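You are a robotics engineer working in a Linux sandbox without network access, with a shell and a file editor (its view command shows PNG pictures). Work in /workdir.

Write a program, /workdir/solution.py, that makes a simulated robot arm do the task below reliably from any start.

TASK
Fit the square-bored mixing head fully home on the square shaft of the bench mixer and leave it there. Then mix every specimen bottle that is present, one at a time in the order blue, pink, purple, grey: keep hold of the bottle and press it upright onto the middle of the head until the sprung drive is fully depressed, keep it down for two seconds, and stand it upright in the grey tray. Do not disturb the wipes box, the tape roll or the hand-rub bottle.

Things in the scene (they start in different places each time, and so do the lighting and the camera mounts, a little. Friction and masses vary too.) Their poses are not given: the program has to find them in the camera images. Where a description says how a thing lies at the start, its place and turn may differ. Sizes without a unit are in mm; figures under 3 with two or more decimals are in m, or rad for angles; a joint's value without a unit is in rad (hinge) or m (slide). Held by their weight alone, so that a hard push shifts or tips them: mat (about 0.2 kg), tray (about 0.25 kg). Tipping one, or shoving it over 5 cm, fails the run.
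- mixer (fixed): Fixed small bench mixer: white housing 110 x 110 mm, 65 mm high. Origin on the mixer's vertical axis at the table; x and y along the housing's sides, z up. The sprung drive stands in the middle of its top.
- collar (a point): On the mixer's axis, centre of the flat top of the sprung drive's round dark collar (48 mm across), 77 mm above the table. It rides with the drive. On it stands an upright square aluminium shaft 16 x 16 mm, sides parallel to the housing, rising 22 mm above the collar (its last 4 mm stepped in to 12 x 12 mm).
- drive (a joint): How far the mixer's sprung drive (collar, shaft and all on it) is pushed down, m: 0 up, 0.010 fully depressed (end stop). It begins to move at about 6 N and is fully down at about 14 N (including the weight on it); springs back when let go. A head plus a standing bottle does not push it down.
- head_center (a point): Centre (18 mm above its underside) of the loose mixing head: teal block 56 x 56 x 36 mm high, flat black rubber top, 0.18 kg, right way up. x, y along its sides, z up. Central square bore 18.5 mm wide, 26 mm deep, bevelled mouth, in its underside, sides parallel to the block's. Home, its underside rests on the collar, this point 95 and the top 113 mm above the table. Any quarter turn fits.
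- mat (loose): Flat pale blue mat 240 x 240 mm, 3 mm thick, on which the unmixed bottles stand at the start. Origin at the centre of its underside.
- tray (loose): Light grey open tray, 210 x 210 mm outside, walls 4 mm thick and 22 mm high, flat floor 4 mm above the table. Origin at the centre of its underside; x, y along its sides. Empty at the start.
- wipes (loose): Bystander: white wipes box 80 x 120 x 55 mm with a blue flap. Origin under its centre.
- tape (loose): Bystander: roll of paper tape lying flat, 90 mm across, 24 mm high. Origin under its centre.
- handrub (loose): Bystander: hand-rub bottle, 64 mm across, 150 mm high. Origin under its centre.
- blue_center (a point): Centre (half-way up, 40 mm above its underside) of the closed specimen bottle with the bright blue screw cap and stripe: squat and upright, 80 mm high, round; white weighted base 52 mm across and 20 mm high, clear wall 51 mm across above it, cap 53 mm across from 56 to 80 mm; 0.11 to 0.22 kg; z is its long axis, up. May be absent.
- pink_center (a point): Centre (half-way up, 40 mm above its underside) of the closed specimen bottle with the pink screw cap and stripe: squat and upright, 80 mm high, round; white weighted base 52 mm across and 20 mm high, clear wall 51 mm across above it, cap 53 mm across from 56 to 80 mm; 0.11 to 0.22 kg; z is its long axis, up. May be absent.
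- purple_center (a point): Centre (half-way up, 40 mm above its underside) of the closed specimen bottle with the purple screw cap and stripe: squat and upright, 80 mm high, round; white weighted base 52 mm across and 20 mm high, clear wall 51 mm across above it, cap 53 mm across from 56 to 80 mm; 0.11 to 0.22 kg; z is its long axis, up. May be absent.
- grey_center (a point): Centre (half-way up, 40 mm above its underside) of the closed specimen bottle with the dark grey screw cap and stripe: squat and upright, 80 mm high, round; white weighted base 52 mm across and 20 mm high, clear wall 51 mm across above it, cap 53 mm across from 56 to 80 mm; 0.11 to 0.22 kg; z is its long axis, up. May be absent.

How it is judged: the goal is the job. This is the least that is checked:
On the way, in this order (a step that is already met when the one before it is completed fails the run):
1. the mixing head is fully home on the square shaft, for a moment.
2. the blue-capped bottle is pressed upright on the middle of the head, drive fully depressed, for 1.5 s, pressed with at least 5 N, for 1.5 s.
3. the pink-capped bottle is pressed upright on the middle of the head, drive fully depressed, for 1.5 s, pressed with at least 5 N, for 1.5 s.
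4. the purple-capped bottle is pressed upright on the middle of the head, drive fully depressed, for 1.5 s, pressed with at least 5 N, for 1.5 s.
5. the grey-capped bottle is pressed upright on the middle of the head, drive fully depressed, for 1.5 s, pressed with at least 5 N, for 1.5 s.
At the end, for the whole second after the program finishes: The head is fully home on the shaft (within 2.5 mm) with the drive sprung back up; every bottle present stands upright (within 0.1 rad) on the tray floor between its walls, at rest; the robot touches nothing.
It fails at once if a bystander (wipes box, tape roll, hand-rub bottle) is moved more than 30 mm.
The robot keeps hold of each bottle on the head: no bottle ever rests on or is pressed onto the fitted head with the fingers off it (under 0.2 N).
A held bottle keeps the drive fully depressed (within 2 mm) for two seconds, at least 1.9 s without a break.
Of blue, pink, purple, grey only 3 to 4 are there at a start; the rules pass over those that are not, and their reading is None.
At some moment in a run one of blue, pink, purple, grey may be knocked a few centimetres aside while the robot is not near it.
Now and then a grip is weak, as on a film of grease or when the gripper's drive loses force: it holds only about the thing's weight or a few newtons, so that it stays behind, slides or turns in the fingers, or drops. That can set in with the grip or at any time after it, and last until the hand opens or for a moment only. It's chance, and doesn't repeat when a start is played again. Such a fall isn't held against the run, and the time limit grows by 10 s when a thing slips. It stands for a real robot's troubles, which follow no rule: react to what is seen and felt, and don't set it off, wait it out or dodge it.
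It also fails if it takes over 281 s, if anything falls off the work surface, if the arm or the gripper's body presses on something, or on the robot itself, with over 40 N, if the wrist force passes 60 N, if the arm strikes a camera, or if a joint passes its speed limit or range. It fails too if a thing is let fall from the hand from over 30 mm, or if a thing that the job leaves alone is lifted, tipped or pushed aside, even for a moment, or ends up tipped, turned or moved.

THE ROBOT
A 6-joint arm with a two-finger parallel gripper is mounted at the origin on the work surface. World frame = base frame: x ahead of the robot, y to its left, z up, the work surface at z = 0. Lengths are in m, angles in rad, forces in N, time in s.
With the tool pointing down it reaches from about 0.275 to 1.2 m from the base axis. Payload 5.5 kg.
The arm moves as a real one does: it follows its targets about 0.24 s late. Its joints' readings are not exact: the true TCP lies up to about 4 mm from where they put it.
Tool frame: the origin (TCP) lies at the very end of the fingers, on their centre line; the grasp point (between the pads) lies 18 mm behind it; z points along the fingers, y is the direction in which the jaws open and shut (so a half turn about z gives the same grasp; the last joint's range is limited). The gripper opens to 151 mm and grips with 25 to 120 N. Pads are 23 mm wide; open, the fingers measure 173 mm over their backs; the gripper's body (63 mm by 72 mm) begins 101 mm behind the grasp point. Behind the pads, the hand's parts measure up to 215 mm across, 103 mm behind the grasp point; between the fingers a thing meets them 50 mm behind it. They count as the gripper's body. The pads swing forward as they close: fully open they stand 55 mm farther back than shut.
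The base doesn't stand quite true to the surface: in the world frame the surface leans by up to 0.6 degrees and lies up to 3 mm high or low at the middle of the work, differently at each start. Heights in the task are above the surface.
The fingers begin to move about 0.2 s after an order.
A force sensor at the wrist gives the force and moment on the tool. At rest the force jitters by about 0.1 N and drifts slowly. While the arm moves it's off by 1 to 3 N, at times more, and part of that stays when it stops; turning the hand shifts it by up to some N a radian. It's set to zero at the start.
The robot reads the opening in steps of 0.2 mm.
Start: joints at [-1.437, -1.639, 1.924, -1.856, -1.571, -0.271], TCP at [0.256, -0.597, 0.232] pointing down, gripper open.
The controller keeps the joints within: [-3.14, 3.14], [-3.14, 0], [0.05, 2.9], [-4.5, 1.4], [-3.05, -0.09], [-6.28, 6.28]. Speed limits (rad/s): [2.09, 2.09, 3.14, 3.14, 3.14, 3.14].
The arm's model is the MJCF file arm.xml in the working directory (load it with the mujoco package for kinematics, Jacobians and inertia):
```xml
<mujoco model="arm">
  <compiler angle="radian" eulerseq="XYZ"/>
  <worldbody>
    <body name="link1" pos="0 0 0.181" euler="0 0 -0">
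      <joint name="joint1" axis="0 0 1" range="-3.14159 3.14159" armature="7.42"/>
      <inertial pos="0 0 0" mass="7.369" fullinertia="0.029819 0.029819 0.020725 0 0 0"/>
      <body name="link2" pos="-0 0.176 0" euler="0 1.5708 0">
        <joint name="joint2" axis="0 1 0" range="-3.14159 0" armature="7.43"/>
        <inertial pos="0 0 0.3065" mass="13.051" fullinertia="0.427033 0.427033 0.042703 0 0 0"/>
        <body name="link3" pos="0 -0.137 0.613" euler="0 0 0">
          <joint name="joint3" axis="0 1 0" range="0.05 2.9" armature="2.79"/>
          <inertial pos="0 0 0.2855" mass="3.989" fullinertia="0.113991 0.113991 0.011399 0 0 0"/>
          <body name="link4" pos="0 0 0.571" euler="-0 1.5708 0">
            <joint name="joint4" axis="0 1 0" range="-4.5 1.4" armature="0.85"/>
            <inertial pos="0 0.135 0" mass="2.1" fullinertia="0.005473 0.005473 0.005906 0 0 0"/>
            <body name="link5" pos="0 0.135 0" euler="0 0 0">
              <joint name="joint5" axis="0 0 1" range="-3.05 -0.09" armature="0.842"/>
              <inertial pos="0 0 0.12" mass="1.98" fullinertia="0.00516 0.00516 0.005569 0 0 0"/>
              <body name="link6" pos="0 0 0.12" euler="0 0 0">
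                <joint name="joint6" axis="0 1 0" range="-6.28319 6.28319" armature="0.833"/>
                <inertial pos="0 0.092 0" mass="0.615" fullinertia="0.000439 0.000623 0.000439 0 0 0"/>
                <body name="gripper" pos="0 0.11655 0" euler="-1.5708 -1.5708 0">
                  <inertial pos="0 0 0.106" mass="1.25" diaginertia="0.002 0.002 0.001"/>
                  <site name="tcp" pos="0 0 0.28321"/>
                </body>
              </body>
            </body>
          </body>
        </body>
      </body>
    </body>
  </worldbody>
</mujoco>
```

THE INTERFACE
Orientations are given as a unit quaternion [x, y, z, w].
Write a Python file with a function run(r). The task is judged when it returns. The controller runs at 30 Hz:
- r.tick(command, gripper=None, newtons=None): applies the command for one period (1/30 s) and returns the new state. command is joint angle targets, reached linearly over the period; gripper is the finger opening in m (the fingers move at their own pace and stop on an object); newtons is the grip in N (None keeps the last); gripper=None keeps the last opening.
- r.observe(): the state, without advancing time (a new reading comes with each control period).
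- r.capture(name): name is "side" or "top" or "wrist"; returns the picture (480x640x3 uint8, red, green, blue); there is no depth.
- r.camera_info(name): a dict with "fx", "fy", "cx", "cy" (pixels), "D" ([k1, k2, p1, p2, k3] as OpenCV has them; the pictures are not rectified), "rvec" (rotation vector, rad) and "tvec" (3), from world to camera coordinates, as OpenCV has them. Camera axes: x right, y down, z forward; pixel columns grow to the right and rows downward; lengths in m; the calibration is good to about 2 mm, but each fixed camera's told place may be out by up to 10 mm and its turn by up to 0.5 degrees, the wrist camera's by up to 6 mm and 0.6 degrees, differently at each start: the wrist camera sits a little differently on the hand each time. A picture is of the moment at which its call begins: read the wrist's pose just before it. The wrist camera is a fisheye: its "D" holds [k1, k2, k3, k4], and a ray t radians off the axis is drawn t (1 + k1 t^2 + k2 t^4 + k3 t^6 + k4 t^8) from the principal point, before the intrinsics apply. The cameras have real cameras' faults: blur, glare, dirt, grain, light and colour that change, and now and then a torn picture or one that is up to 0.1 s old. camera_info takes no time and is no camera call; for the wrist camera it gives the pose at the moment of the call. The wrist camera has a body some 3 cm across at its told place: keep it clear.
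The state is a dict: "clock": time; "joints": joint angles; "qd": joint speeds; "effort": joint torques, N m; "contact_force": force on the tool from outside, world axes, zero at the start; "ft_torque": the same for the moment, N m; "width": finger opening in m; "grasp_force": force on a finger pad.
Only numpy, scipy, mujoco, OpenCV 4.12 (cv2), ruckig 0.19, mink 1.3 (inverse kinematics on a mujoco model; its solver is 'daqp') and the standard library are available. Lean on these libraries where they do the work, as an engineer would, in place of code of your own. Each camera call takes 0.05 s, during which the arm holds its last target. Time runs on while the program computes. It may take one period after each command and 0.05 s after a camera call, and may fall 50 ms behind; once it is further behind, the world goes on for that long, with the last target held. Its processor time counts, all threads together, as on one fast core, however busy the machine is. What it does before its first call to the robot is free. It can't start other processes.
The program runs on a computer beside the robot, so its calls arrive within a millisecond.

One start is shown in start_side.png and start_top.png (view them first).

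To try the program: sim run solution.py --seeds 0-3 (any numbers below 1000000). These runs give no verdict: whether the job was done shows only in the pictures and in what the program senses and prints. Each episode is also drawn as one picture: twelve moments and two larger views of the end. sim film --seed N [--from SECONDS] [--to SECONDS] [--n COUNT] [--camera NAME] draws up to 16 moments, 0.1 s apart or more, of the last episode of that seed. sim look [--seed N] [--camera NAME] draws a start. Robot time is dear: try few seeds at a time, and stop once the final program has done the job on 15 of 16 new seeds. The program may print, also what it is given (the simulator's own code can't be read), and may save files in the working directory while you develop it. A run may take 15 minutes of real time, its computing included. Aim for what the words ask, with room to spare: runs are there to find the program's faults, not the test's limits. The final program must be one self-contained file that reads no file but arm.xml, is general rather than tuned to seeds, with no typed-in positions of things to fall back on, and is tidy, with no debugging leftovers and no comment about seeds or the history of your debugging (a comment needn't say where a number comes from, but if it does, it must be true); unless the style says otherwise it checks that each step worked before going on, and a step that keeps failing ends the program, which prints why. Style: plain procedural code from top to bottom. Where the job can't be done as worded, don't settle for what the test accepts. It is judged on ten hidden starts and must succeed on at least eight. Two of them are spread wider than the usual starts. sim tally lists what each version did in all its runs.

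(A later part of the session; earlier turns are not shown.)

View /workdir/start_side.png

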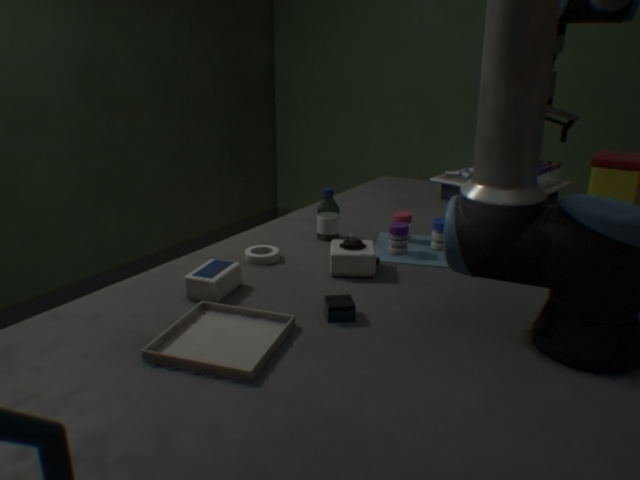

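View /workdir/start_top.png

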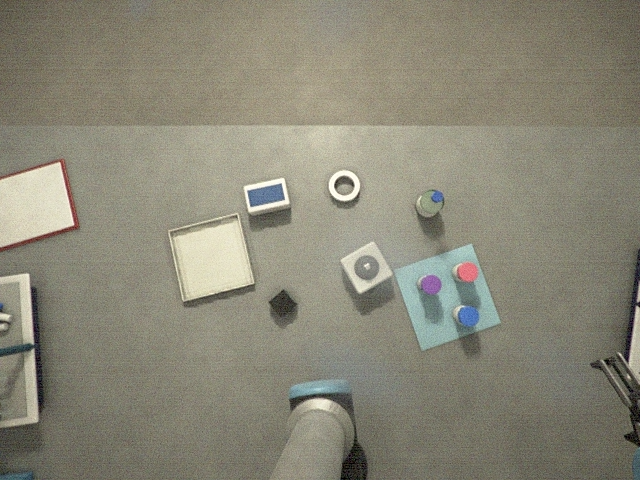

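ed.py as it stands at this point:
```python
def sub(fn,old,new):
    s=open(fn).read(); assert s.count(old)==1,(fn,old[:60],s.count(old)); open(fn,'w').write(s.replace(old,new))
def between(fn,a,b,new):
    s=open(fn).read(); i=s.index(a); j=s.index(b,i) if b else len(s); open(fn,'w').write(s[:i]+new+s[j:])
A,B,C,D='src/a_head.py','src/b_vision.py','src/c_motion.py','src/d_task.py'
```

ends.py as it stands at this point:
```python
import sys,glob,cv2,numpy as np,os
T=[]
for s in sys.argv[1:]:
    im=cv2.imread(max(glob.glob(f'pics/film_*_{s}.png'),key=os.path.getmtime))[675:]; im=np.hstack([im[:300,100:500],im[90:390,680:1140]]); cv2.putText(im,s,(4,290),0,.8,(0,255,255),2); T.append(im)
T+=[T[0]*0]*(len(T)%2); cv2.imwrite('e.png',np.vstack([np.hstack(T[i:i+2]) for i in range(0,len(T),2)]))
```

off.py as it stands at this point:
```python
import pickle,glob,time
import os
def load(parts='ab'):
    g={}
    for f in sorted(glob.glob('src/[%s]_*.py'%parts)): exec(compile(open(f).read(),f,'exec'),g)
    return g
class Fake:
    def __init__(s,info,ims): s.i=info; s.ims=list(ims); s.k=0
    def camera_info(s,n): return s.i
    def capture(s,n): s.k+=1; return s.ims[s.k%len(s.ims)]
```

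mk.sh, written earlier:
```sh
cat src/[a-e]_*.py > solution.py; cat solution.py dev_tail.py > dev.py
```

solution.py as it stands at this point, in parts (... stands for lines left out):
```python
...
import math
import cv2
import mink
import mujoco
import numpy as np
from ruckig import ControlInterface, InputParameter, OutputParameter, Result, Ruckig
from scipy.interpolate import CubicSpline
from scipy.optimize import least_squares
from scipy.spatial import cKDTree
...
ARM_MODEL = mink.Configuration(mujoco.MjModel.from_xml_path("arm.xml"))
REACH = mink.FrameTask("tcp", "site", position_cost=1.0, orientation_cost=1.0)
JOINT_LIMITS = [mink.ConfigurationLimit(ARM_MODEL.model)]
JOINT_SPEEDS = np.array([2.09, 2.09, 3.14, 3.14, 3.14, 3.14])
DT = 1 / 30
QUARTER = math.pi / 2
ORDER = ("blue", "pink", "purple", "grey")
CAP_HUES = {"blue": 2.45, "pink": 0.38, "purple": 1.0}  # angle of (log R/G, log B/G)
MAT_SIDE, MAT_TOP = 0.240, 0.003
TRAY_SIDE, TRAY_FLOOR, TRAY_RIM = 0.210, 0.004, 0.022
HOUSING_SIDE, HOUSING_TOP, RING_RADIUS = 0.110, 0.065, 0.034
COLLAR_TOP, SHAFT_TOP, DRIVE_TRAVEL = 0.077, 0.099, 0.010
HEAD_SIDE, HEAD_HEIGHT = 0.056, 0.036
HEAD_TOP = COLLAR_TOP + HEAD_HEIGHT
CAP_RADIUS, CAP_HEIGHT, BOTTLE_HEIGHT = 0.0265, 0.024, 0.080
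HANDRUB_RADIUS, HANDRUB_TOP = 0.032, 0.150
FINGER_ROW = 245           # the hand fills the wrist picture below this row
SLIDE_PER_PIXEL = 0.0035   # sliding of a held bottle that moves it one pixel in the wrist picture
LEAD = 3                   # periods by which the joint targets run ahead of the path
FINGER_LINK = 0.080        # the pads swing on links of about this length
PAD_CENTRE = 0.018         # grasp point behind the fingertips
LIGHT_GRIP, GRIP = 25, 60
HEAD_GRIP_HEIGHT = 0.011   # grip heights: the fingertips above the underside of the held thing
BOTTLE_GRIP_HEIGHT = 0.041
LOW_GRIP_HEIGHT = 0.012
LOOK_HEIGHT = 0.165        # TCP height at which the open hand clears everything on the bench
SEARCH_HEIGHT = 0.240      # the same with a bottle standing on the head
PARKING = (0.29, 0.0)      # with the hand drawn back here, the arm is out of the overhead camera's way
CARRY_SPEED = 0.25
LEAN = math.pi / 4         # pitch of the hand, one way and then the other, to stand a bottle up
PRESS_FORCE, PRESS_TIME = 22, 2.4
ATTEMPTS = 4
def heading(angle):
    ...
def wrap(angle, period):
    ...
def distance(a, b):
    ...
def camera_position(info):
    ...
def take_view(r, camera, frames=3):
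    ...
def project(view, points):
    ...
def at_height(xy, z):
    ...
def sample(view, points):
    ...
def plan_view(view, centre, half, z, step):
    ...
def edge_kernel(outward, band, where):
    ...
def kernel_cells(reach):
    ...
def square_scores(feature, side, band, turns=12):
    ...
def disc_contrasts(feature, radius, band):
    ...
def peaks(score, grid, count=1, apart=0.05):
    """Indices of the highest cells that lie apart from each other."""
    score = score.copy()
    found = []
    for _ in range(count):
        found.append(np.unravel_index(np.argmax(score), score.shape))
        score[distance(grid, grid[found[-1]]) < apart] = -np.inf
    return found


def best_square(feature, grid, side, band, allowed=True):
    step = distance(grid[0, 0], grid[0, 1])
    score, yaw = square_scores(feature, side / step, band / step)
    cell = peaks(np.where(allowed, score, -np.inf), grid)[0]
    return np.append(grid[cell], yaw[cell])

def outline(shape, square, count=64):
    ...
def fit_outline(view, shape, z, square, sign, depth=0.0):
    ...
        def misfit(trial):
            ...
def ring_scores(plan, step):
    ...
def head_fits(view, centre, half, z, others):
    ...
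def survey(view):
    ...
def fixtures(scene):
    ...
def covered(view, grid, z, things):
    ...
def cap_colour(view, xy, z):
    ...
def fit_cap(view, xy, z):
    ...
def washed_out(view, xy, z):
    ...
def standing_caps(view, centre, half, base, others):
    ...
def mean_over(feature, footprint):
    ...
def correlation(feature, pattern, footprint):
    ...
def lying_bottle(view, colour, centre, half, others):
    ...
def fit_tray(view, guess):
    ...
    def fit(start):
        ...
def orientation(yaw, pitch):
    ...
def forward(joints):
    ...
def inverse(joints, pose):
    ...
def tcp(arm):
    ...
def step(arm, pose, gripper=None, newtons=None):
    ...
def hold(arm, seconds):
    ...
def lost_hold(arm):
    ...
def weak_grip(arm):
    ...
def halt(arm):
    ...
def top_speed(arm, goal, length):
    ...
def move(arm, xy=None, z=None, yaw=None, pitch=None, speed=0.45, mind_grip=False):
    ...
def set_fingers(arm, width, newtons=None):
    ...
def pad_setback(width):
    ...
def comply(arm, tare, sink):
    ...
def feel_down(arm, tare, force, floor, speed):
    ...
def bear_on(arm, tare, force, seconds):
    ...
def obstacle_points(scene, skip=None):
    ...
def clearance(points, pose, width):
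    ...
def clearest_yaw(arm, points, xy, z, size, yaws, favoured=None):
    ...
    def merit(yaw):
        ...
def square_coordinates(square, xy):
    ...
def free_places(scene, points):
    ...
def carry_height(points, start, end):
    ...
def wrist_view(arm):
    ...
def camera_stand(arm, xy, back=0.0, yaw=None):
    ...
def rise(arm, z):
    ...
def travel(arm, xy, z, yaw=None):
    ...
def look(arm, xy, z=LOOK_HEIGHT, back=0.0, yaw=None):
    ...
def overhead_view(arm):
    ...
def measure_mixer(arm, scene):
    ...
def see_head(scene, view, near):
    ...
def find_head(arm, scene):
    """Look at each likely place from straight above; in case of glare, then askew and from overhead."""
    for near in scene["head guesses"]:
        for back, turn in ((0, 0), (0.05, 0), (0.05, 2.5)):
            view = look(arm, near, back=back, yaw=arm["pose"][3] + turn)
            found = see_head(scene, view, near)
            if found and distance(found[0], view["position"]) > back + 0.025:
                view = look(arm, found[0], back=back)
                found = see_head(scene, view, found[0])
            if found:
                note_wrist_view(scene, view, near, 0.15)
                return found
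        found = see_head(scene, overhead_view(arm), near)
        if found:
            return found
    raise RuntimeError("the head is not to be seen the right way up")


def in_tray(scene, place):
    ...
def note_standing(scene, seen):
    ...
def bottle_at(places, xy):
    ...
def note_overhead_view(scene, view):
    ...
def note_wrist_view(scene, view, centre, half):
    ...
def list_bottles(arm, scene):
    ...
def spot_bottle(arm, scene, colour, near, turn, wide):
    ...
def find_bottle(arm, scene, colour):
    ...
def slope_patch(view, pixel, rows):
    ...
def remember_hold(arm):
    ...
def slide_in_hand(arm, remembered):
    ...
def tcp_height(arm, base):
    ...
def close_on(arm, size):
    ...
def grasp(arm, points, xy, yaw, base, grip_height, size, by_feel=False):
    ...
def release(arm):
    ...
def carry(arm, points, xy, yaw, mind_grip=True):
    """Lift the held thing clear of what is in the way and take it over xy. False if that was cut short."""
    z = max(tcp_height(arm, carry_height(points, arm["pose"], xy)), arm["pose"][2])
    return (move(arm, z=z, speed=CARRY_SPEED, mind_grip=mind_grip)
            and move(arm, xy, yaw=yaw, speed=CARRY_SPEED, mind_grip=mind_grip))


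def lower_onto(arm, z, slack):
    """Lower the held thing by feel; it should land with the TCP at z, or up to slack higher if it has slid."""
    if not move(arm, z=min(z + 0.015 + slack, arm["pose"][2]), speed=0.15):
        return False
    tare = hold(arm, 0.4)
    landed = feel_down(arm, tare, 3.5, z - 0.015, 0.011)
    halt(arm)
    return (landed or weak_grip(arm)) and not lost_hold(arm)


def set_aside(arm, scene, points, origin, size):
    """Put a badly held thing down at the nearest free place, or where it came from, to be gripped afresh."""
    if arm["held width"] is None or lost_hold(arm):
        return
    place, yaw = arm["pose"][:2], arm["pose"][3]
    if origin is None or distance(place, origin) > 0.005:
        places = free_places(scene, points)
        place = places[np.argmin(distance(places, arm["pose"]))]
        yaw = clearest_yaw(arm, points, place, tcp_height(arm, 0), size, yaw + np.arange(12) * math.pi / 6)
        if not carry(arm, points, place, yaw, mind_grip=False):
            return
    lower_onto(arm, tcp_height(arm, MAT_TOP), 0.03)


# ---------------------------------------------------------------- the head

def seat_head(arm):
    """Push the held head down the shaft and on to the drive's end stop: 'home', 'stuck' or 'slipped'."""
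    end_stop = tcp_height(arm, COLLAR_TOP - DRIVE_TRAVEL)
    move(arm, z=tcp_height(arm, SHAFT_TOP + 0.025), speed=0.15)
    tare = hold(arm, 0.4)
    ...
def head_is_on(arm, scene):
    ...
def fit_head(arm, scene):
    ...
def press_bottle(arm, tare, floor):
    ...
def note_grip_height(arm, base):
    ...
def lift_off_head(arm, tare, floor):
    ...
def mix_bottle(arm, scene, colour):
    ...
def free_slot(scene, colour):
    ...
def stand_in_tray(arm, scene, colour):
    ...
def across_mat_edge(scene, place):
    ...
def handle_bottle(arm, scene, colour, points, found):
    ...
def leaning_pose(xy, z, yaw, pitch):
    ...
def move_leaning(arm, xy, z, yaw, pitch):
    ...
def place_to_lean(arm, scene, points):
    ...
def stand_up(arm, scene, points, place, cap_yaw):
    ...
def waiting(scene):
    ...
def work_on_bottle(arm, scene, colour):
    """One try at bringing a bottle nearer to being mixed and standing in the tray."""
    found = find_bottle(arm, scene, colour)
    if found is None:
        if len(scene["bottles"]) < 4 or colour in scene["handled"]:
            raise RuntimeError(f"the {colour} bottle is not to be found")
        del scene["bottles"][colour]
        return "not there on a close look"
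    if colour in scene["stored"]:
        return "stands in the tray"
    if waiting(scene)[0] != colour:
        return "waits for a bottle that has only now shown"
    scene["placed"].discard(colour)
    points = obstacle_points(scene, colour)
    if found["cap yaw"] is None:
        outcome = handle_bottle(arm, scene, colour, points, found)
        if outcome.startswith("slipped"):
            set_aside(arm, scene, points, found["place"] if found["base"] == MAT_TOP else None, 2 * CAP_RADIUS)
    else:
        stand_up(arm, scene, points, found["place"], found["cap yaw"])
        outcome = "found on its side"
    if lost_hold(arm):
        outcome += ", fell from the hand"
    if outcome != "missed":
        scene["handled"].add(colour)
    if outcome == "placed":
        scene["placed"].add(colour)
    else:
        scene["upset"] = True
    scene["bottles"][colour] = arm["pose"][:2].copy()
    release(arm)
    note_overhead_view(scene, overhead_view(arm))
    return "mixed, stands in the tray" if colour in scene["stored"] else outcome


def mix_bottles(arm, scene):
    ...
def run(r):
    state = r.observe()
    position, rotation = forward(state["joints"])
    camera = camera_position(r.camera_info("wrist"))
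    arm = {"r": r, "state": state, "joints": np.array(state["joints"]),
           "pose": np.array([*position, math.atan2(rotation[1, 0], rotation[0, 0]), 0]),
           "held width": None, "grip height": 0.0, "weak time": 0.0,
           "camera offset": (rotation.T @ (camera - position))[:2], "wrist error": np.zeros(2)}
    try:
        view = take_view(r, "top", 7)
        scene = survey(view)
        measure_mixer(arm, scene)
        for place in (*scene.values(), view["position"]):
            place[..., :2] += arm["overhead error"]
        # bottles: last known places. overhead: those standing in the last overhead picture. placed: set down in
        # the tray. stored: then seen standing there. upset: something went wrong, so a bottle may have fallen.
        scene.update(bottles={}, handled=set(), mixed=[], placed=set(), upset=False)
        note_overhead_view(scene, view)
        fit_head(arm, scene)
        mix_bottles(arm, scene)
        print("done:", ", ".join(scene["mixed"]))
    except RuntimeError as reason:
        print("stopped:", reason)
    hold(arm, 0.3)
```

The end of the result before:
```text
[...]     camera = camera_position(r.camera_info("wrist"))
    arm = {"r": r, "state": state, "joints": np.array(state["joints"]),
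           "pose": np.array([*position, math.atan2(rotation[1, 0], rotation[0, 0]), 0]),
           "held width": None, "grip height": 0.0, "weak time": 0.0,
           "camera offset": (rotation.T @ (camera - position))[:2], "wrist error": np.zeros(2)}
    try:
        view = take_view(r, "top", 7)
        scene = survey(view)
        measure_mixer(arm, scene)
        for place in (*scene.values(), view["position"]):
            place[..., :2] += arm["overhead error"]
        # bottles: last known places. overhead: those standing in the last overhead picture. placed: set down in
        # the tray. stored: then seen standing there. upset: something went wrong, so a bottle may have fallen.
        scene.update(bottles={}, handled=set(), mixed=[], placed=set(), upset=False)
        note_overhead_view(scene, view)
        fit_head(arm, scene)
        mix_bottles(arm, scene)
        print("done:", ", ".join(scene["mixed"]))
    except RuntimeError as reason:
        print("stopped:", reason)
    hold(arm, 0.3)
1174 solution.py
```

```bash
cd /workdir && python - <<'E'
from ed import *
sub(D,'''        if found:
            return found
    return None


def slope_patch''','''        if found:
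            return found
    note_overhead_view(scene, overhead_view(arm))
    if colour in scene["overhead"]:
        return spot_bottle(arm, scene, colour, scene["overhead"][colour], 0, False)
    return None


def slope_patch''')
sub(D,'''    if outcome != "missed":
        scene["handled"].add(colour)
''','''    if not outcome.startswith("missed"):
        scene["handled"].add(colour)
''')
sub(D,'''        # bottles: last known places. overhead: those standing in the last overhead picture. placed: set down in
        # the tray. stored: then seen standing there. upset: something went wrong, so a bottle may have fallen.
        scene.update(bottles={}, handled=set(), mixed=[], placed=set(), upset=False)
''','''        scene.update(bottles={},      # where each bottle was last known to be
                     overhead={},     # where each stood in the last overhead picture
                     handled=set(),   # felt between the fingers
                     mixed=[],
                     placed=set(),    # set down in the tray
                     stored=set(),    # and since seen standing there
                     upset=False)     # something went wrong, so a bottle may have fallen
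''')
E
sh mk.sh; awk 'length>120{print FILENAME":"FNR}' src/*.py; md5sum solution.py; sim run solution.py --seeds 6000-6003 2>&1 | tail -60; python ends.py 6000 6001 6002 6003
```

View /workdir/e.png

```text
55ad0b3d785afd1c391997530af91b83  solution.py
seed 6000: ran (129.57 s, 5.93 s of it while the program computed)
  peaks (forces smoothed over 0.04 s; joint_speed as a share of its limit): {'wrist_N': 20.61, 'joint_speed': 0.57}
  printed:
    head: home at 29 s
    pink: mixed, stands in the tray at 64 s
    purple: mixed, stands in the tray at 96 s
    grey: mixed, stands in the tray at 127 s
    done: pink, purple, grey
seed 6001: ran (130.98 s, 6.05 s of it while the program computed)
  peaks (forces smoothed over 0.04 s; joint_speed as a share of its limit): {'wrist_N': 22.44, 'joint_speed': 0.59}
  printed:
    head: home at 28 s
    blue: mixed, stands in the tray at 64 s
    purple: mixed, stands in the tray at 97 s
    grey: mixed, stands in the tray at 128 s
    done: blue, purple, grey
seed 6002: ran (132.47 s, 5.53 s of it while the program computed)
  peaks (forces smoothed over 0.04 s; joint_speed as a share of its limit): {'wrist_N': 21.24, 'joint_speed': 0.58}
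  printed:
    head: home at 28 s
    blue: mixed, stands in the tray at 65 s
    pink: mixed, stands in the tray at 97 s
    purple: mixed, stands in the tray at 130 s
    done: blue, pink, purple
seed 6003: ran (177.57 s, 7.47 s of it while the program computed)
  peaks (forces smoothed over 0.04 s; joint_speed as a share of its limit): {'wrist_N': 21.53, 'joint_speed': 0.61}
  printed:
    head: home at 27 s
    blue: mixed, stands in the tray at 62 s
    pink: mixed, stands in the tray at 96 s
    purple: mixed, stands in the tray at 129 s
    grey: slipped on lifting at 143 s
    grey: mixed, stands in the tray at 175 s
    done: blue, pink, purple, grey
seed 6000 drawn, picture: /workdir/pics/film_48_6000.png
seed 6001 drawn, picture: /workdir/pics/film_48_6001.png
seed 6002 drawn, picture: /workdir/pics/film_48_6002.png
seed 6003 drawn, picture: /workdir/pics/film_48_6003.png
4 run
```

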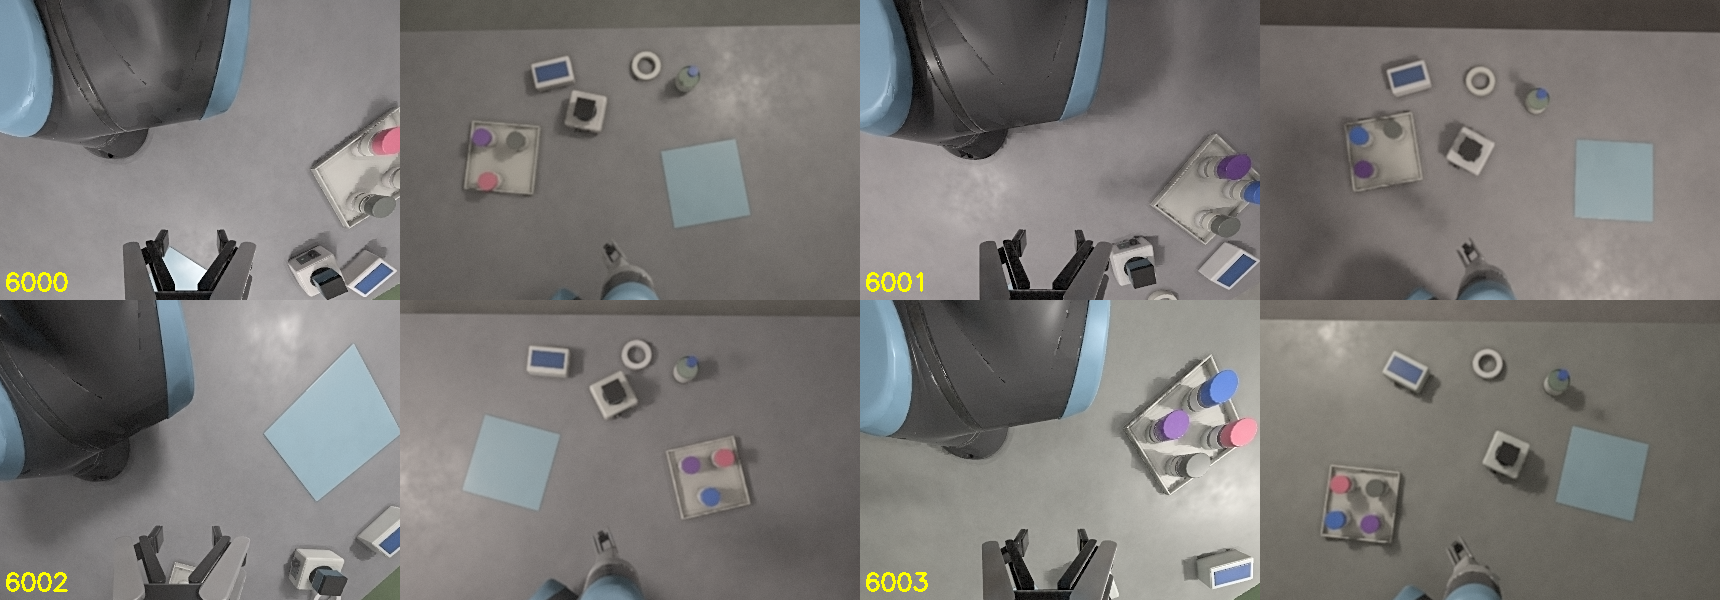

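```bash
cd /workdir && md5sum solution.py && cat > t20.py <<'E'
from off import *
G=load('abcd'); globals().update(G)
q=np.array([-0.6,-2.0,2.3,-1.9,-1.571,0.])
for z in (.165,.24):
  worst=[9,9]
  for yaw in np.linspace(-3.1,3.1,32):
    pose=np.array([*PARKING,z,yaw,0]); q=inverse(inverse(q,pose),pose); p,R=forward(q); X=ARM_MODEL.data.xpos.copy(); M=ARM_MODEL.data.xmat.reshape(-1,3,3)
    links=np.vstack([np.linspace([0,0,0],X[1],10),np.linspace(X[1],X[2],10),np.linspace(X[2],X[2]+M[2][:,2]*.613,30),np.linspace(X[3],X[4],30)])
    cam=p+R@[.091,.0125,-.22]; hand=[p+R@[0,s*.09,-d] for s in (-1,1) for d in (0,.06,.12)]
    worst=np.minimum(worst,[np.linalg.norm(links-cam,axis=1).min(),min(np.linalg.norm(links-h,axis=1).min() for h in hand)])
  print(z,'least distance to link axes: camera, fingers',worst.round(3),q.round(2))
E
python t20.py
```

```bash
cd /workdir && sim run solution.py --seeds 6004-6007 2>&1 | tail -60; python ends.py 6004 6005 6006 6007
```

View /workdir/e.png

```text
55ad0b3d785afd1c391997530af91b83  solution.py
0.165 least distance to link axes: camera, fingers [0.201 0.143] [-0.64 -2.42  2.46 -1.61 -1.57 -3.74]
0.24 least distance to link axes: camera, fingers [0.182 0.056] [ 3.14 -3.14  2.   -0.41 -1.63 -6.24]
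```

```text
seed 6004: ran (136.48 s, 6.13 s of it while the program computed)
  peaks (forces smoothed over 0.04 s; joint_speed as a share of its limit): {'wrist_N': 46.15, 'joint_speed': 0.58}
  printed:
    head: not fitted yet (weak grip)
    head: home at 37 s
    blue: mixed, stands in the tray at 72 s
    pink: mixed, stands in the tray at 103 s
    purple: mixed, stands in the tray at 134 s
    done: blue, pink, purple
seed 6005: ran (174.43 s, 7.37 s of it while the program computed)
  peaks (forces smoothed over 0.04 s; joint_speed as a share of its limit): {'wrist_N': 28.36, 'joint_speed': 0.6}
  printed:
    head: home at 28 s
    blue: mixed, stands in the tray at 61 s
    pink: mixed, stands in the tray at 93 s
    purple: mixed, stands in the tray at 126 s
    grey: slipped on lifting at 140 s
    grey: mixed, stands in the tray at 172 s
    done: blue, pink, purple, grey
seed 6006: ran (194.77 s, 8.88 s of it while the program computed)
  peaks (forces smoothed over 0.04 s; joint_speed as a share of its limit): {'wrist_N': 23.64, 'joint_speed': 0.59}
  printed:
    head: home at 28 s
    blue: mixed, stands in the tray at 62 s
    pink: slipped on lifting at 74 s
    pink: mixed, stands in the tray at 106 s
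    purple: slipped on lifting at 118 s
    purple: slipped on lifting at 131 s
    purple: mixed, stands in the tray at 162 s
    grey: mixed, stands in the tray at 192 s
    done: blue, pink, purple, grey
seed 6007: ran (179.68 s, 7.48 s of it while the program computed)
  peaks (forces smoothed over 0.04 s; joint_speed as a share of its limit): {'wrist_N': 30.48, 'joint_speed': 0.59}
  printed:
    head: home at 29 s
    blue: mixed, stands in the tray at 64 s
    pink: slipped on lifting at 75 s
    pink: mixed, stands in the tray at 108 s
    purple: mixed, stands in the tray at 142 s
    grey: mixed, stands in the tray at 177 s
    done: blue, pink, purple, grey
seed 6004 drawn, picture: /workdir/pics/film_52_6004.png
seed 6005 drawn, picture: /workdir/pics/film_52_6005.png
seed 6006 drawn, picture: /workdir/pics/film_52_6006.png
seed 6007 drawn, picture: /workdir/pics/film_52_6007.png
4 run
```

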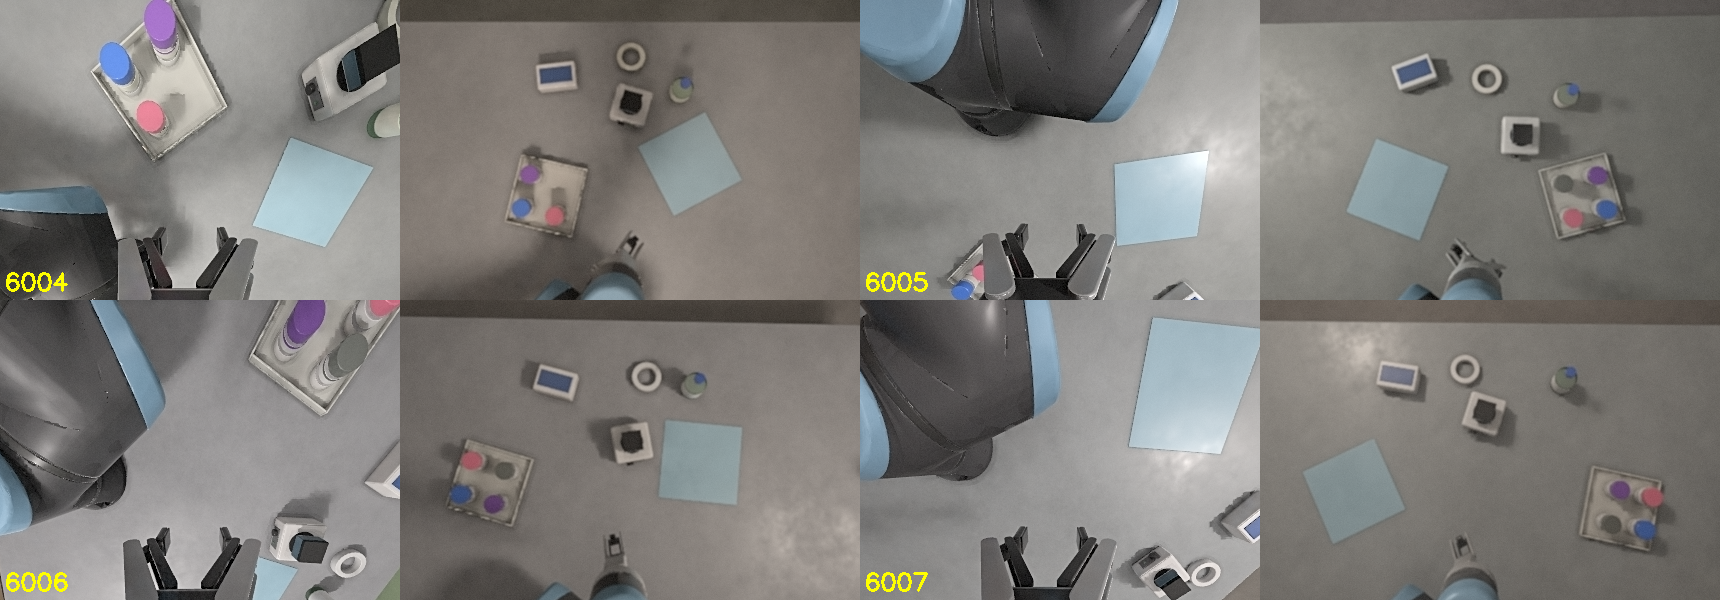

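```bash
cd /workdir && sed -i 's/for yaw in np.linspace(-3.1,3.1,32):/for yaw in np.linspace(-3.1,3.1,32)*(1 if z<.2 else -1):/' t20.py && python t20.py && python - <<'E'
from ed import *
s=open(D).read(); i=s.index('def lower_onto'); j=s.index('# ---------------------------------------------------------------- the head')
open('old_down.txt','w').write(s[i:j].replace('lower_onto','old_lower_onto').replace('def set_aside','def old_set_aside'))
sub(D,'''    """Lower the held thing by feel; it should land with the TCP at z, or up to slack higher if it has slid."""
''','''    """Lower the held thing by feel; it should land with the TCP at z, or up to slack higher if it has slid.
    Slack fingers slide on down its sides, so they stop short of the surface."""
''')
sub(D,"feel_down(arm, tare, 3.5, z - 0.015, 0.011)","feel_down(arm, tare, 3.5, z - min(0.015, arm[\"grip height\"] - 0.003), 0.011)")
sub(D,'''        if not carry(arm, points, place, yaw, mind_grip=False):
            return
    lower_onto(arm, tcp_height(arm, MAT_TOP), 0.03)
''','''        if not carry(arm, points, place, yaw, mind_grip=False):
            return
    if arm["pose"][2] > tcp_height(arm, MAT_TOP) + 0.004:
        lower_onto(arm, tcp_height(arm, MAT_TOP), 0.03)
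''')
E
sh mk.sh; cat > p6.py <<'E'
def fit_head(arm, scene):
    for label, down, lift in (('old', old_set_aside, 0), ('new', set_aside, 0), ('new, lifted', set_aside, .012)):
        head, base = find_head(arm, scene); points = obstacle_points(scene)
        yaw = clearest_yaw(arm, points, head, .005, HEAD_SIDE, head[2] + QUARTER * np.arange(4))
        grasp(arm, points, head, yaw, base, HEAD_GRIP_HEIGHT, HEAD_SIDE)
        set_fingers(arm, .0575); move(arm, z=arm['pose'][2] + lift); n = len(REC['log']); f0 = arm['state']['contact_force']
        down(arm, scene, points, head, HEAD_SIDE); release(arm)
        L = np.array(REC['log'][n:]); print(label, 'peak', np.linalg.norm(L[:, 9:12] - f0, axis=1).max().round(1), 'lowest tcp', L[:, 8].min().round(4))
    raise RuntimeError('probe over')
E
cat dev.py old_down.txt p6.py > probe6.py; sim run probe6.py --seeds 6004 2>&1 | tail -14
```

```text
0.165 least distance to link axes: camera, fingers [0.201 0.143] [-0.64 -2.42  2.46 -1.61 -1.57 -3.74]
0.24 least distance to link axes: camera, fingers [0.201 0.154] [-0.64 -2.41  2.32 -1.48 -1.57  2.46]
seed 6004: ran (40.18 s, 2.69 s of it while the program computed)
  peaks (forces smoothed over 0.04 s; joint_speed as a share of its limit): {'wrist_N': 22.5, 'joint_speed': 0.58}
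  printed:
    old peak 5.6 lowest tcp -0.0053
    new peak 2.5 lowest tcp 0.0069
    new, lifted peak 2.5 lowest tcp 0.0015
    stopped: probe over
    data/r_33419374.pkl
    L L L L L L
seed 6004 drawn, picture: /workdir/pics/film_53_6004.png
1 run
```

```bash
cd /workdir && python - <<'E'
import pickle,numpy as np,glob
np.set_printoptions(suppress=True,precision=4,linewidth=200)
L=pickle.load(open('data/r_33419374.pkl','rb'))['log']; F=np.linalg.norm(L[:,9:12],axis=1); i=F.argmax()
print(L[i-8:i+26][:,[0,3,8,9,10,11,12,13]])
print([(round(L[k,0],1),round(F[k],1)) for k in range(1,len(F)-1) if F[k]>9 and F[k]==F[max(k-15,0):k+15].max()])
for fn in sorted(glob.glob('data/r_*.pkl')):
    L=pickle.load(open(fn,'rb'))['log']
    if len(L)<900 or L.shape[1]<14: continue
    F=np.linalg.norm(L[:,9:12],axis=1)
    print(fn[7:15],[(round(float(L[k,0])),round(float(F[k])),'z%.0f'%(L[k,8]*1e3),'dw%.0f'%((L[k,12]-L[k-8,12])*1e3)) for k in range(8,len(F)-1) if F[k]>12 and L[k,8]<.06 and F[k]==F[max(k-20,0):k+20].max()])
E
sim film --seed 6004 --help | head -5
```

```text
[[15.5583  0.0059  0.0061  2.5485  3.2449  0.2658  0.0617  0.    ]
 [15.5917  0.0059  0.0061  2.6915  3.2481  0.8833  0.0563  0.3358]
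 [15.625   0.0059  0.0062 -3.9543  4.3346 13.4223  0.0553 24.0739]
 [15.6583  0.0059  0.0062 -3.9071  3.9182 11.7491  0.0553 24.1303]
 [15.6917  0.0059  0.0062 -4.2309  4.1234 12.2553  0.0553 24.155 ]
 [15.725   0.0059  0.0062 -4.2273  4.0897 12.5945  0.0553 24.1876]
 [15.7583  0.0059  0.0062 -4.4333  4.1409 13.0737  0.0553 24.2131]
 [15.7917  0.0059  0.0062 -4.5999  4.2113 13.2171  0.0553 24.2363]
 [15.825   0.0059  0.0065 -8.0576  6.0876 20.7672  0.0542 59.3529]
 [15.8583  0.006   0.0065 -7.3015  5.4253 20.8208  0.0542 59.1886]
 [15.8917  0.0061  0.0065 -6.8528  5.3115 19.8774  0.0542 59.1791]
 [15.925   0.0064  0.0065 -5.5682  4.7129 17.251   0.0542 59.5693]
 [15.9583  0.0067  0.0065 -3.0888  3.9989 11.5787  0.0542 60.6539]
 [15.9917  0.0069  0.0066  0.675   2.94    4.1485  0.0542 62.0423]
 [16.025   0.0069  0.0067  2.8731  2.7783 -0.4184  0.054  62.9777]
 [16.0583  0.0069  0.0067  2.495   3.4381 -1.2927  0.054  63.0656]
 [16.0917  0.0069  0.0067  2.3598  3.3299 -1.2488  0.054  63.1006]
 [16.125   0.0069  0.0067  2.2186  3.4149 -1.2933  0.054  63.1068]
 [16.1583  0.0069  0.0067  2.4858  3.4082 -1.3337  0.054  63.11  ]
 [16.1917  0.0069  0.0067  2.2795  3.2898 -1.3967  0.054  63.1102]
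 [16.225   0.0069  0.0067  2.4934  3.5543 -1.1781  0.054  63.1122]
 [16.2583  0.0069  0.0068  2.5148  3.3086 -1.5258  0.054  63.1142]
 [16.2917  0.0069  0.0068  2.515   3.2672 -1.4168  0.054  63.1137]
 [16.325   0.0069  0.0068  2.4294  3.2808 -1.3358  0.054  63.1139]
 [16.3583  0.0069  0.0068  2.4889  3.3945 -1.4595  0.054  63.1153]
 [16.3917  0.0069  0.0068  2.408   3.2118 -1.3707  0.054  63.1155]
 [16.425   0.0069  0.0068  2.4742  3.3104  0.1816  0.057   0.    ]
 [16.4583  0.0069  0.0069  2.5191  3.2677  0.4277  0.0574  0.    ]
 [16.4917  0.0069  0.0069  2.4546  3.3067  0.237   0.0574  0.    ]
 [16.525   0.0069  0.0069  2.5633  3.4143  0.4597  0.0574  0.    ]
 [16.5583  0.0069  0.0069  2.4759  3.4762  0.3087  0.0574  0.    ]
 [16.5917  0.0069  0.0069  2.4643  3.4728  0.1804  0.0574  0.    ]
 [16.625   0.0069  0.0069  2.4292  3.5277  0.4017  0.0574  0.    ]
 [16.6583  0.0069  0.0069  2.448   3.3478  0.3298  0.0574  0.    ]]
[(np.float64(15.8), np.float64(23.1)), (np.float64(25.5), np.float64(13.9)), (np.float64(33.2), np.float64(22.0))]
22932597 [(18, 38, 'z6', 'dw-22'), (56, 21, 'z47', 'dw0'), (87, 18, 'z43', 'dw0'), (117, 20, 'z41', 'dw0'), (148, 20, 'z43', 'dw0')]
23008879 [(20, 23, 'z6', 'dw-22'), (60, 22, 'z39', 'dw0'), (91, 19, 'z39', 'dw0'), (123, 20, 'z39', 'dw0'), (171, 21, 'z38', 'dw0')]
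23336064 []
24499059 [(20, 19, 'z6', 'dw-7'), (72, 16, 'z47', 'dw0'), (123, 21, 'z8', 'dw0'), (135, 28, 'z13', 'dw0'), (136, 13, 'z18', 'dw-3'), (147, 25, 'z13', 'dw0'), (148, 16, 'z18', 'dw-4'), (155, 13, 'z19', 'dw0'), (183, 27, 'z24', 'dw0')]
24625763 [(20, 28, 'z6', 'dw-7'), (78, 33, 'z11', 'dw-14'), (84, 20, 'z11', 'dw0'), (94, 31, 'z24', 'dw0'), (127, 19, 'z46', 'dw0'), (172, 15, 'z9', 'dw-13'), (178, 19, 'z8', 'dw0'), (189, 21, 'z25', 'dw0'), (208, 18, 'z46', 'dw0'), (241, 17, 'z43', 'dw0')]
24960866 [(20, 27, 'z6', 'dw-8'), (63, 13, 'z37', 'dw0'), (96, 16, 'z38', 'dw0'), (130, 14, 'z38', 'dw0')]
24968578 [(21, 18, 'z6', 'dw-8'), (127, 15, 'z37', 'dw0')]
24992843 [(20, 17, 'z7', 'dw-8'), (138, 12, 'z40', 'dw0')]
25103568 [(19, 24, 'z6', 'dw-8'), (33, 15, 'z6', 'dw-21'), (84, 15, 'z42', 'dw0'), (117, 16, 'z41', 'dw0'), (150, 15, 'z42', 'dw0'), (183, 16, 'z41', 'dw0')]
25600240 [(17, 18, 'z7', 'dw-8'), (57, 14, 'z44', 'dw0'), (89, 14, 'z44', 'dw0'), (120, 16, 'z44', 'dw0'), (151, 14, 'z44', 'dw0')]
25647037 [(22, 28, 'z6', 'dw-7'), (52, 14, 'z43', 'dw0'), (89, 16, 'z45', 'dw0'), (122, 16, 'z41', 'dw0'), (154, 13, 'z41', 'dw0')]
25652356 [(19, 21, 'z7', 'dw-8'), (59, 14, 'z43', 'dw0'), (74, 16, 'z40', 'dw0'), (103, 16, 'z43', 'dw0'), (135, 16, 'z43', 'dw0'), (167, 14, 'z42', 'dw0')]
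25708297 [(19, 21, 'z6', 'dw-8'), (62, 17, 'z29', 'dw0'), (84, 17, 'z35', 'dw0'), (112, 14, 'z43', 'dw0'), (134, 14, 'z35', 'dw0'), (162, 17, 'z44', 'dw0'), (194, 17, 'z38', 'dw0')]
25839001 [(21, 21, 'z6', 'dw-20'), (62, 13, 'z38', 'dw0'), (95, 13, 'z41', 'dw0'), (126, 14, 'z38', 'dw0')]
25975728 [(17, 18, 'z6', 'dw-7'), (59, 15, 'z34', 'dw0'), (93, 12, 'z33', 'dw0'), (127, 13, 'z34', 'dw0'), (158, 16, 'z36', 'dw0')]
26137633 [(22, 16, 'z6', 'dw-2')]
26471936 [(22, 16, 'z7', 'dw-8'), (29, 37, 'z9', 'dw0'), (37, 17, 'z7', 'dw-8'), (116, 17, 'z40', 'dw0'), (149, 15, 'z38', 'dw0'), (196, 17, 'z39', 'dw0')]
29384523 [(17, 21, 'z7', 'dw-8'), (101, 13, 'z44', 'dw0'), (137, 13, 'z43', 'dw0')]
29468930 [(16, 19, 'z6', 'dw-8'), (62, 15, 'z38', 'dw0'), (100, 13, 'z40', 'dw0'), (140, 14, 'z39', 'dw0')]
29808307 [(16, 19, 'z6', 'dw-8'), (63, 12, 'z50', 'dw0'), (98, 12, 'z50', 'dw0'), (132, 13, 'z48', 'dw0')]
29880812 [(16, 24, 'z7', 'dw-8'), (59, 12, 'z40', 'dw0'), (90, 12, 'z42', 'dw0'), (128, 14, 'z40', 'dw0')]
30031450 [(25, 24, 'z6', 'dw-7')]
30926925 [(16, 22, 'z6', 'dw-7'), (72, 13, 'z16', 'dw0'), (73, 17, 'z22', 'dw-13'), (78, 17, 'z22', 'dw0'), (111, 13, 'z43', 'dw0'), (142, 13, 'z47', 'dw0'), (193, 13, 'z47', 'dw0'), (225, 13, 'z43', 'dw0')]
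33419374 [(16, 23, 'z6', 'dw-8'), (26, 14, 'z6', 'dw-12'), (33, 22, 'z6', 'dw-8')]
usage: sim film [-h] [--seed SEED] [--from START] [--to STOP] [--n N]
                [--camera CAMERA]

options:
  -h, --help       show this help message and exit
```

```bash
cd /workdir && python - <<'E'
import pickle,numpy as np,glob
np.set_printoptions(suppress=True,precision=4,linewidth=200)
L=pickle.load(open('data/r_26471936.pkl','rb'))['log']; F=np.linalg.norm(L[:,9:12],axis=1); i=np.argmax(F*(abs(L[:,0]-29)<1.5))
print(L[i-12:i+12][:,[0,3,8,9,10,11,12,13]])
E
```

```text
[[ 29.075    0.0118   0.0132   0.4333   0.1594  -1.697    0.054   63.1975]
 [ 29.1083   0.0115   0.0128   0.4292   0.1308  -1.7039   0.054   63.1976]
 [ 29.1417   0.0111   0.0124   0.2036   0.0852  -1.5425   0.054   63.1978]
 [ 29.175    0.0107   0.0121   0.1368   0.1221  -1.4325   0.054   63.198 ]
 [ 29.2083   0.0104   0.0117   0.0361  -0.2144  -1.3638   0.054   63.1978]
 [ 29.2417   0.01     0.0113  -0.0944  -0.1193  -1.1176   0.054   63.1976]
 [ 29.275    0.0096   0.0109   0.0485   0.0475  -1.8994   0.054   63.1972]
 [ 29.3083   0.0093   0.0106   0.0165   0.2992  -1.8138   0.054   63.1978]
 [ 29.3417   0.0089   0.0102   0.1714   0.4005  -1.6636   0.054   63.1974]
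 [ 29.375    0.0085   0.0099   0.1721   0.5267  -1.3056   0.054   63.1977]
 [ 29.4083   0.0082   0.0096  -9.1438   1.4491  16.8175   0.054   64.8302]
 [ 29.4417   0.0096   0.0095 -16.6916   3.0624  31.0355   0.054   66.1431]
 [ 29.475    0.0096   0.0095 -17.9286   3.4674  32.0552   0.054   66.2994]
 [ 29.5083   0.0096   0.0095 -16.6225   2.9675  28.6652   0.054   65.91  ]
 [ 29.5417   0.0096   0.0095 -14.7302   2.775   25.1616   0.054   65.5833]
 [ 29.575    0.0096   0.0095 -12.9622   2.0668  21.7369   0.054   65.273 ]
 [ 29.6083   0.0096   0.0096 -11.356    1.8338  18.8748   0.054   65.0012]
 [ 29.6417   0.0096   0.0096  -9.8769   1.6233  16.4134   0.054   64.7694]
 [ 29.675    0.0096   0.0096  -8.7403   1.3882  14.3245   0.054   64.5783]
 [ 29.7083   0.0096   0.0096  -7.8057   1.232   12.5911   0.054   64.42  ]
 [ 29.7417   0.0096   0.0096  -6.8702   1.1669  11.1466   0.054   64.2915]
 [ 29.775    0.0096   0.0096  -6.2935   1.1364   9.981    0.054   64.1883]
 [ 29.8083   0.0096   0.0096  -5.6187   0.9927   9.1649   0.054   64.1053]
 [ 29.8417   0.0096   0.0096  -5.3117   0.9792   8.3186   0.054   64.0377]]
```

```bash
cd /workdir && python - <<'E'
from ed import *
between(D,'def lower_onto','def set_aside','''def lower_onto(arm, z, slack):
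    """Lower the held thing by feel; it should land with the TCP at z, or up to slack higher if it has slid."""
    if not move(arm, z=min(z + 0.015 + slack, arm["pose"][2]), speed=0.15):
        return False
    tare = hold(arm, 0.4)
    # A thing that is gripped low down lands hard, and slack fingers would slide down it to the surface.
    overrun, speed = (0.015, 0.011) if arm["grip height"] > 0.02 else (0.008, 0.006)
    landed = feel_down(arm, tare, 3.5, z - overrun, speed)
    halt(arm)
    return (landed or weak_grip(arm)) and not lost_hold(arm)


''')
E
sh mk.sh; cat > p6.py <<'E'
def fit_head(arm, scene):
    for label, down, lift in (('old', old_set_aside, 0), ('new', set_aside, 0), ('new, lifted', set_aside, .02)):
        head, base = find_head(arm, scene); points = obstacle_points(scene)
        yaw = clearest_yaw(arm, points, head, .005, HEAD_SIDE, head[2] + QUARTER * np.arange(4))
        grasp(arm, points, head, yaw, base, HEAD_GRIP_HEIGHT, HEAD_SIDE)
        move(arm, z=arm['pose'][2] + lift); n = len(REC['log'])
        down(arm, scene, points, head, HEAD_SIDE); release(arm)
        L = np.array(REC['log'][n:]); print(label, 'peak', np.linalg.norm(L[:, 9:12], axis=1).max().round(1), 'lowest tcp', L[:, 8].min().round(4))
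    raise RuntimeError('probe over')
E
cat dev.py old_down.txt p6.py > probe6.py; sim run probe6.py --seeds 6004 2>&1 | tail -12
```

```text
  peaks (forces smoothed over 0.04 s; joint_speed as a share of its limit): {'wrist_N': 42.21, 'joint_speed': 0.58}
  printed:
    old peak 51.4 lowest tcp -0.0019
    new peak 5.2 lowest tcp 0.0068
    new, lifted peak 20.8 lowest tcp 0.0196
    stopped: probe over
    data/r_33532437.pkl
    L L L L L L
    weak 15.9-17.7 force 6.5
    weak 32.1-32.9 force 13.6
seed 6004 drawn, picture: /workdir/pics/film_54_6004.png
1 run
```

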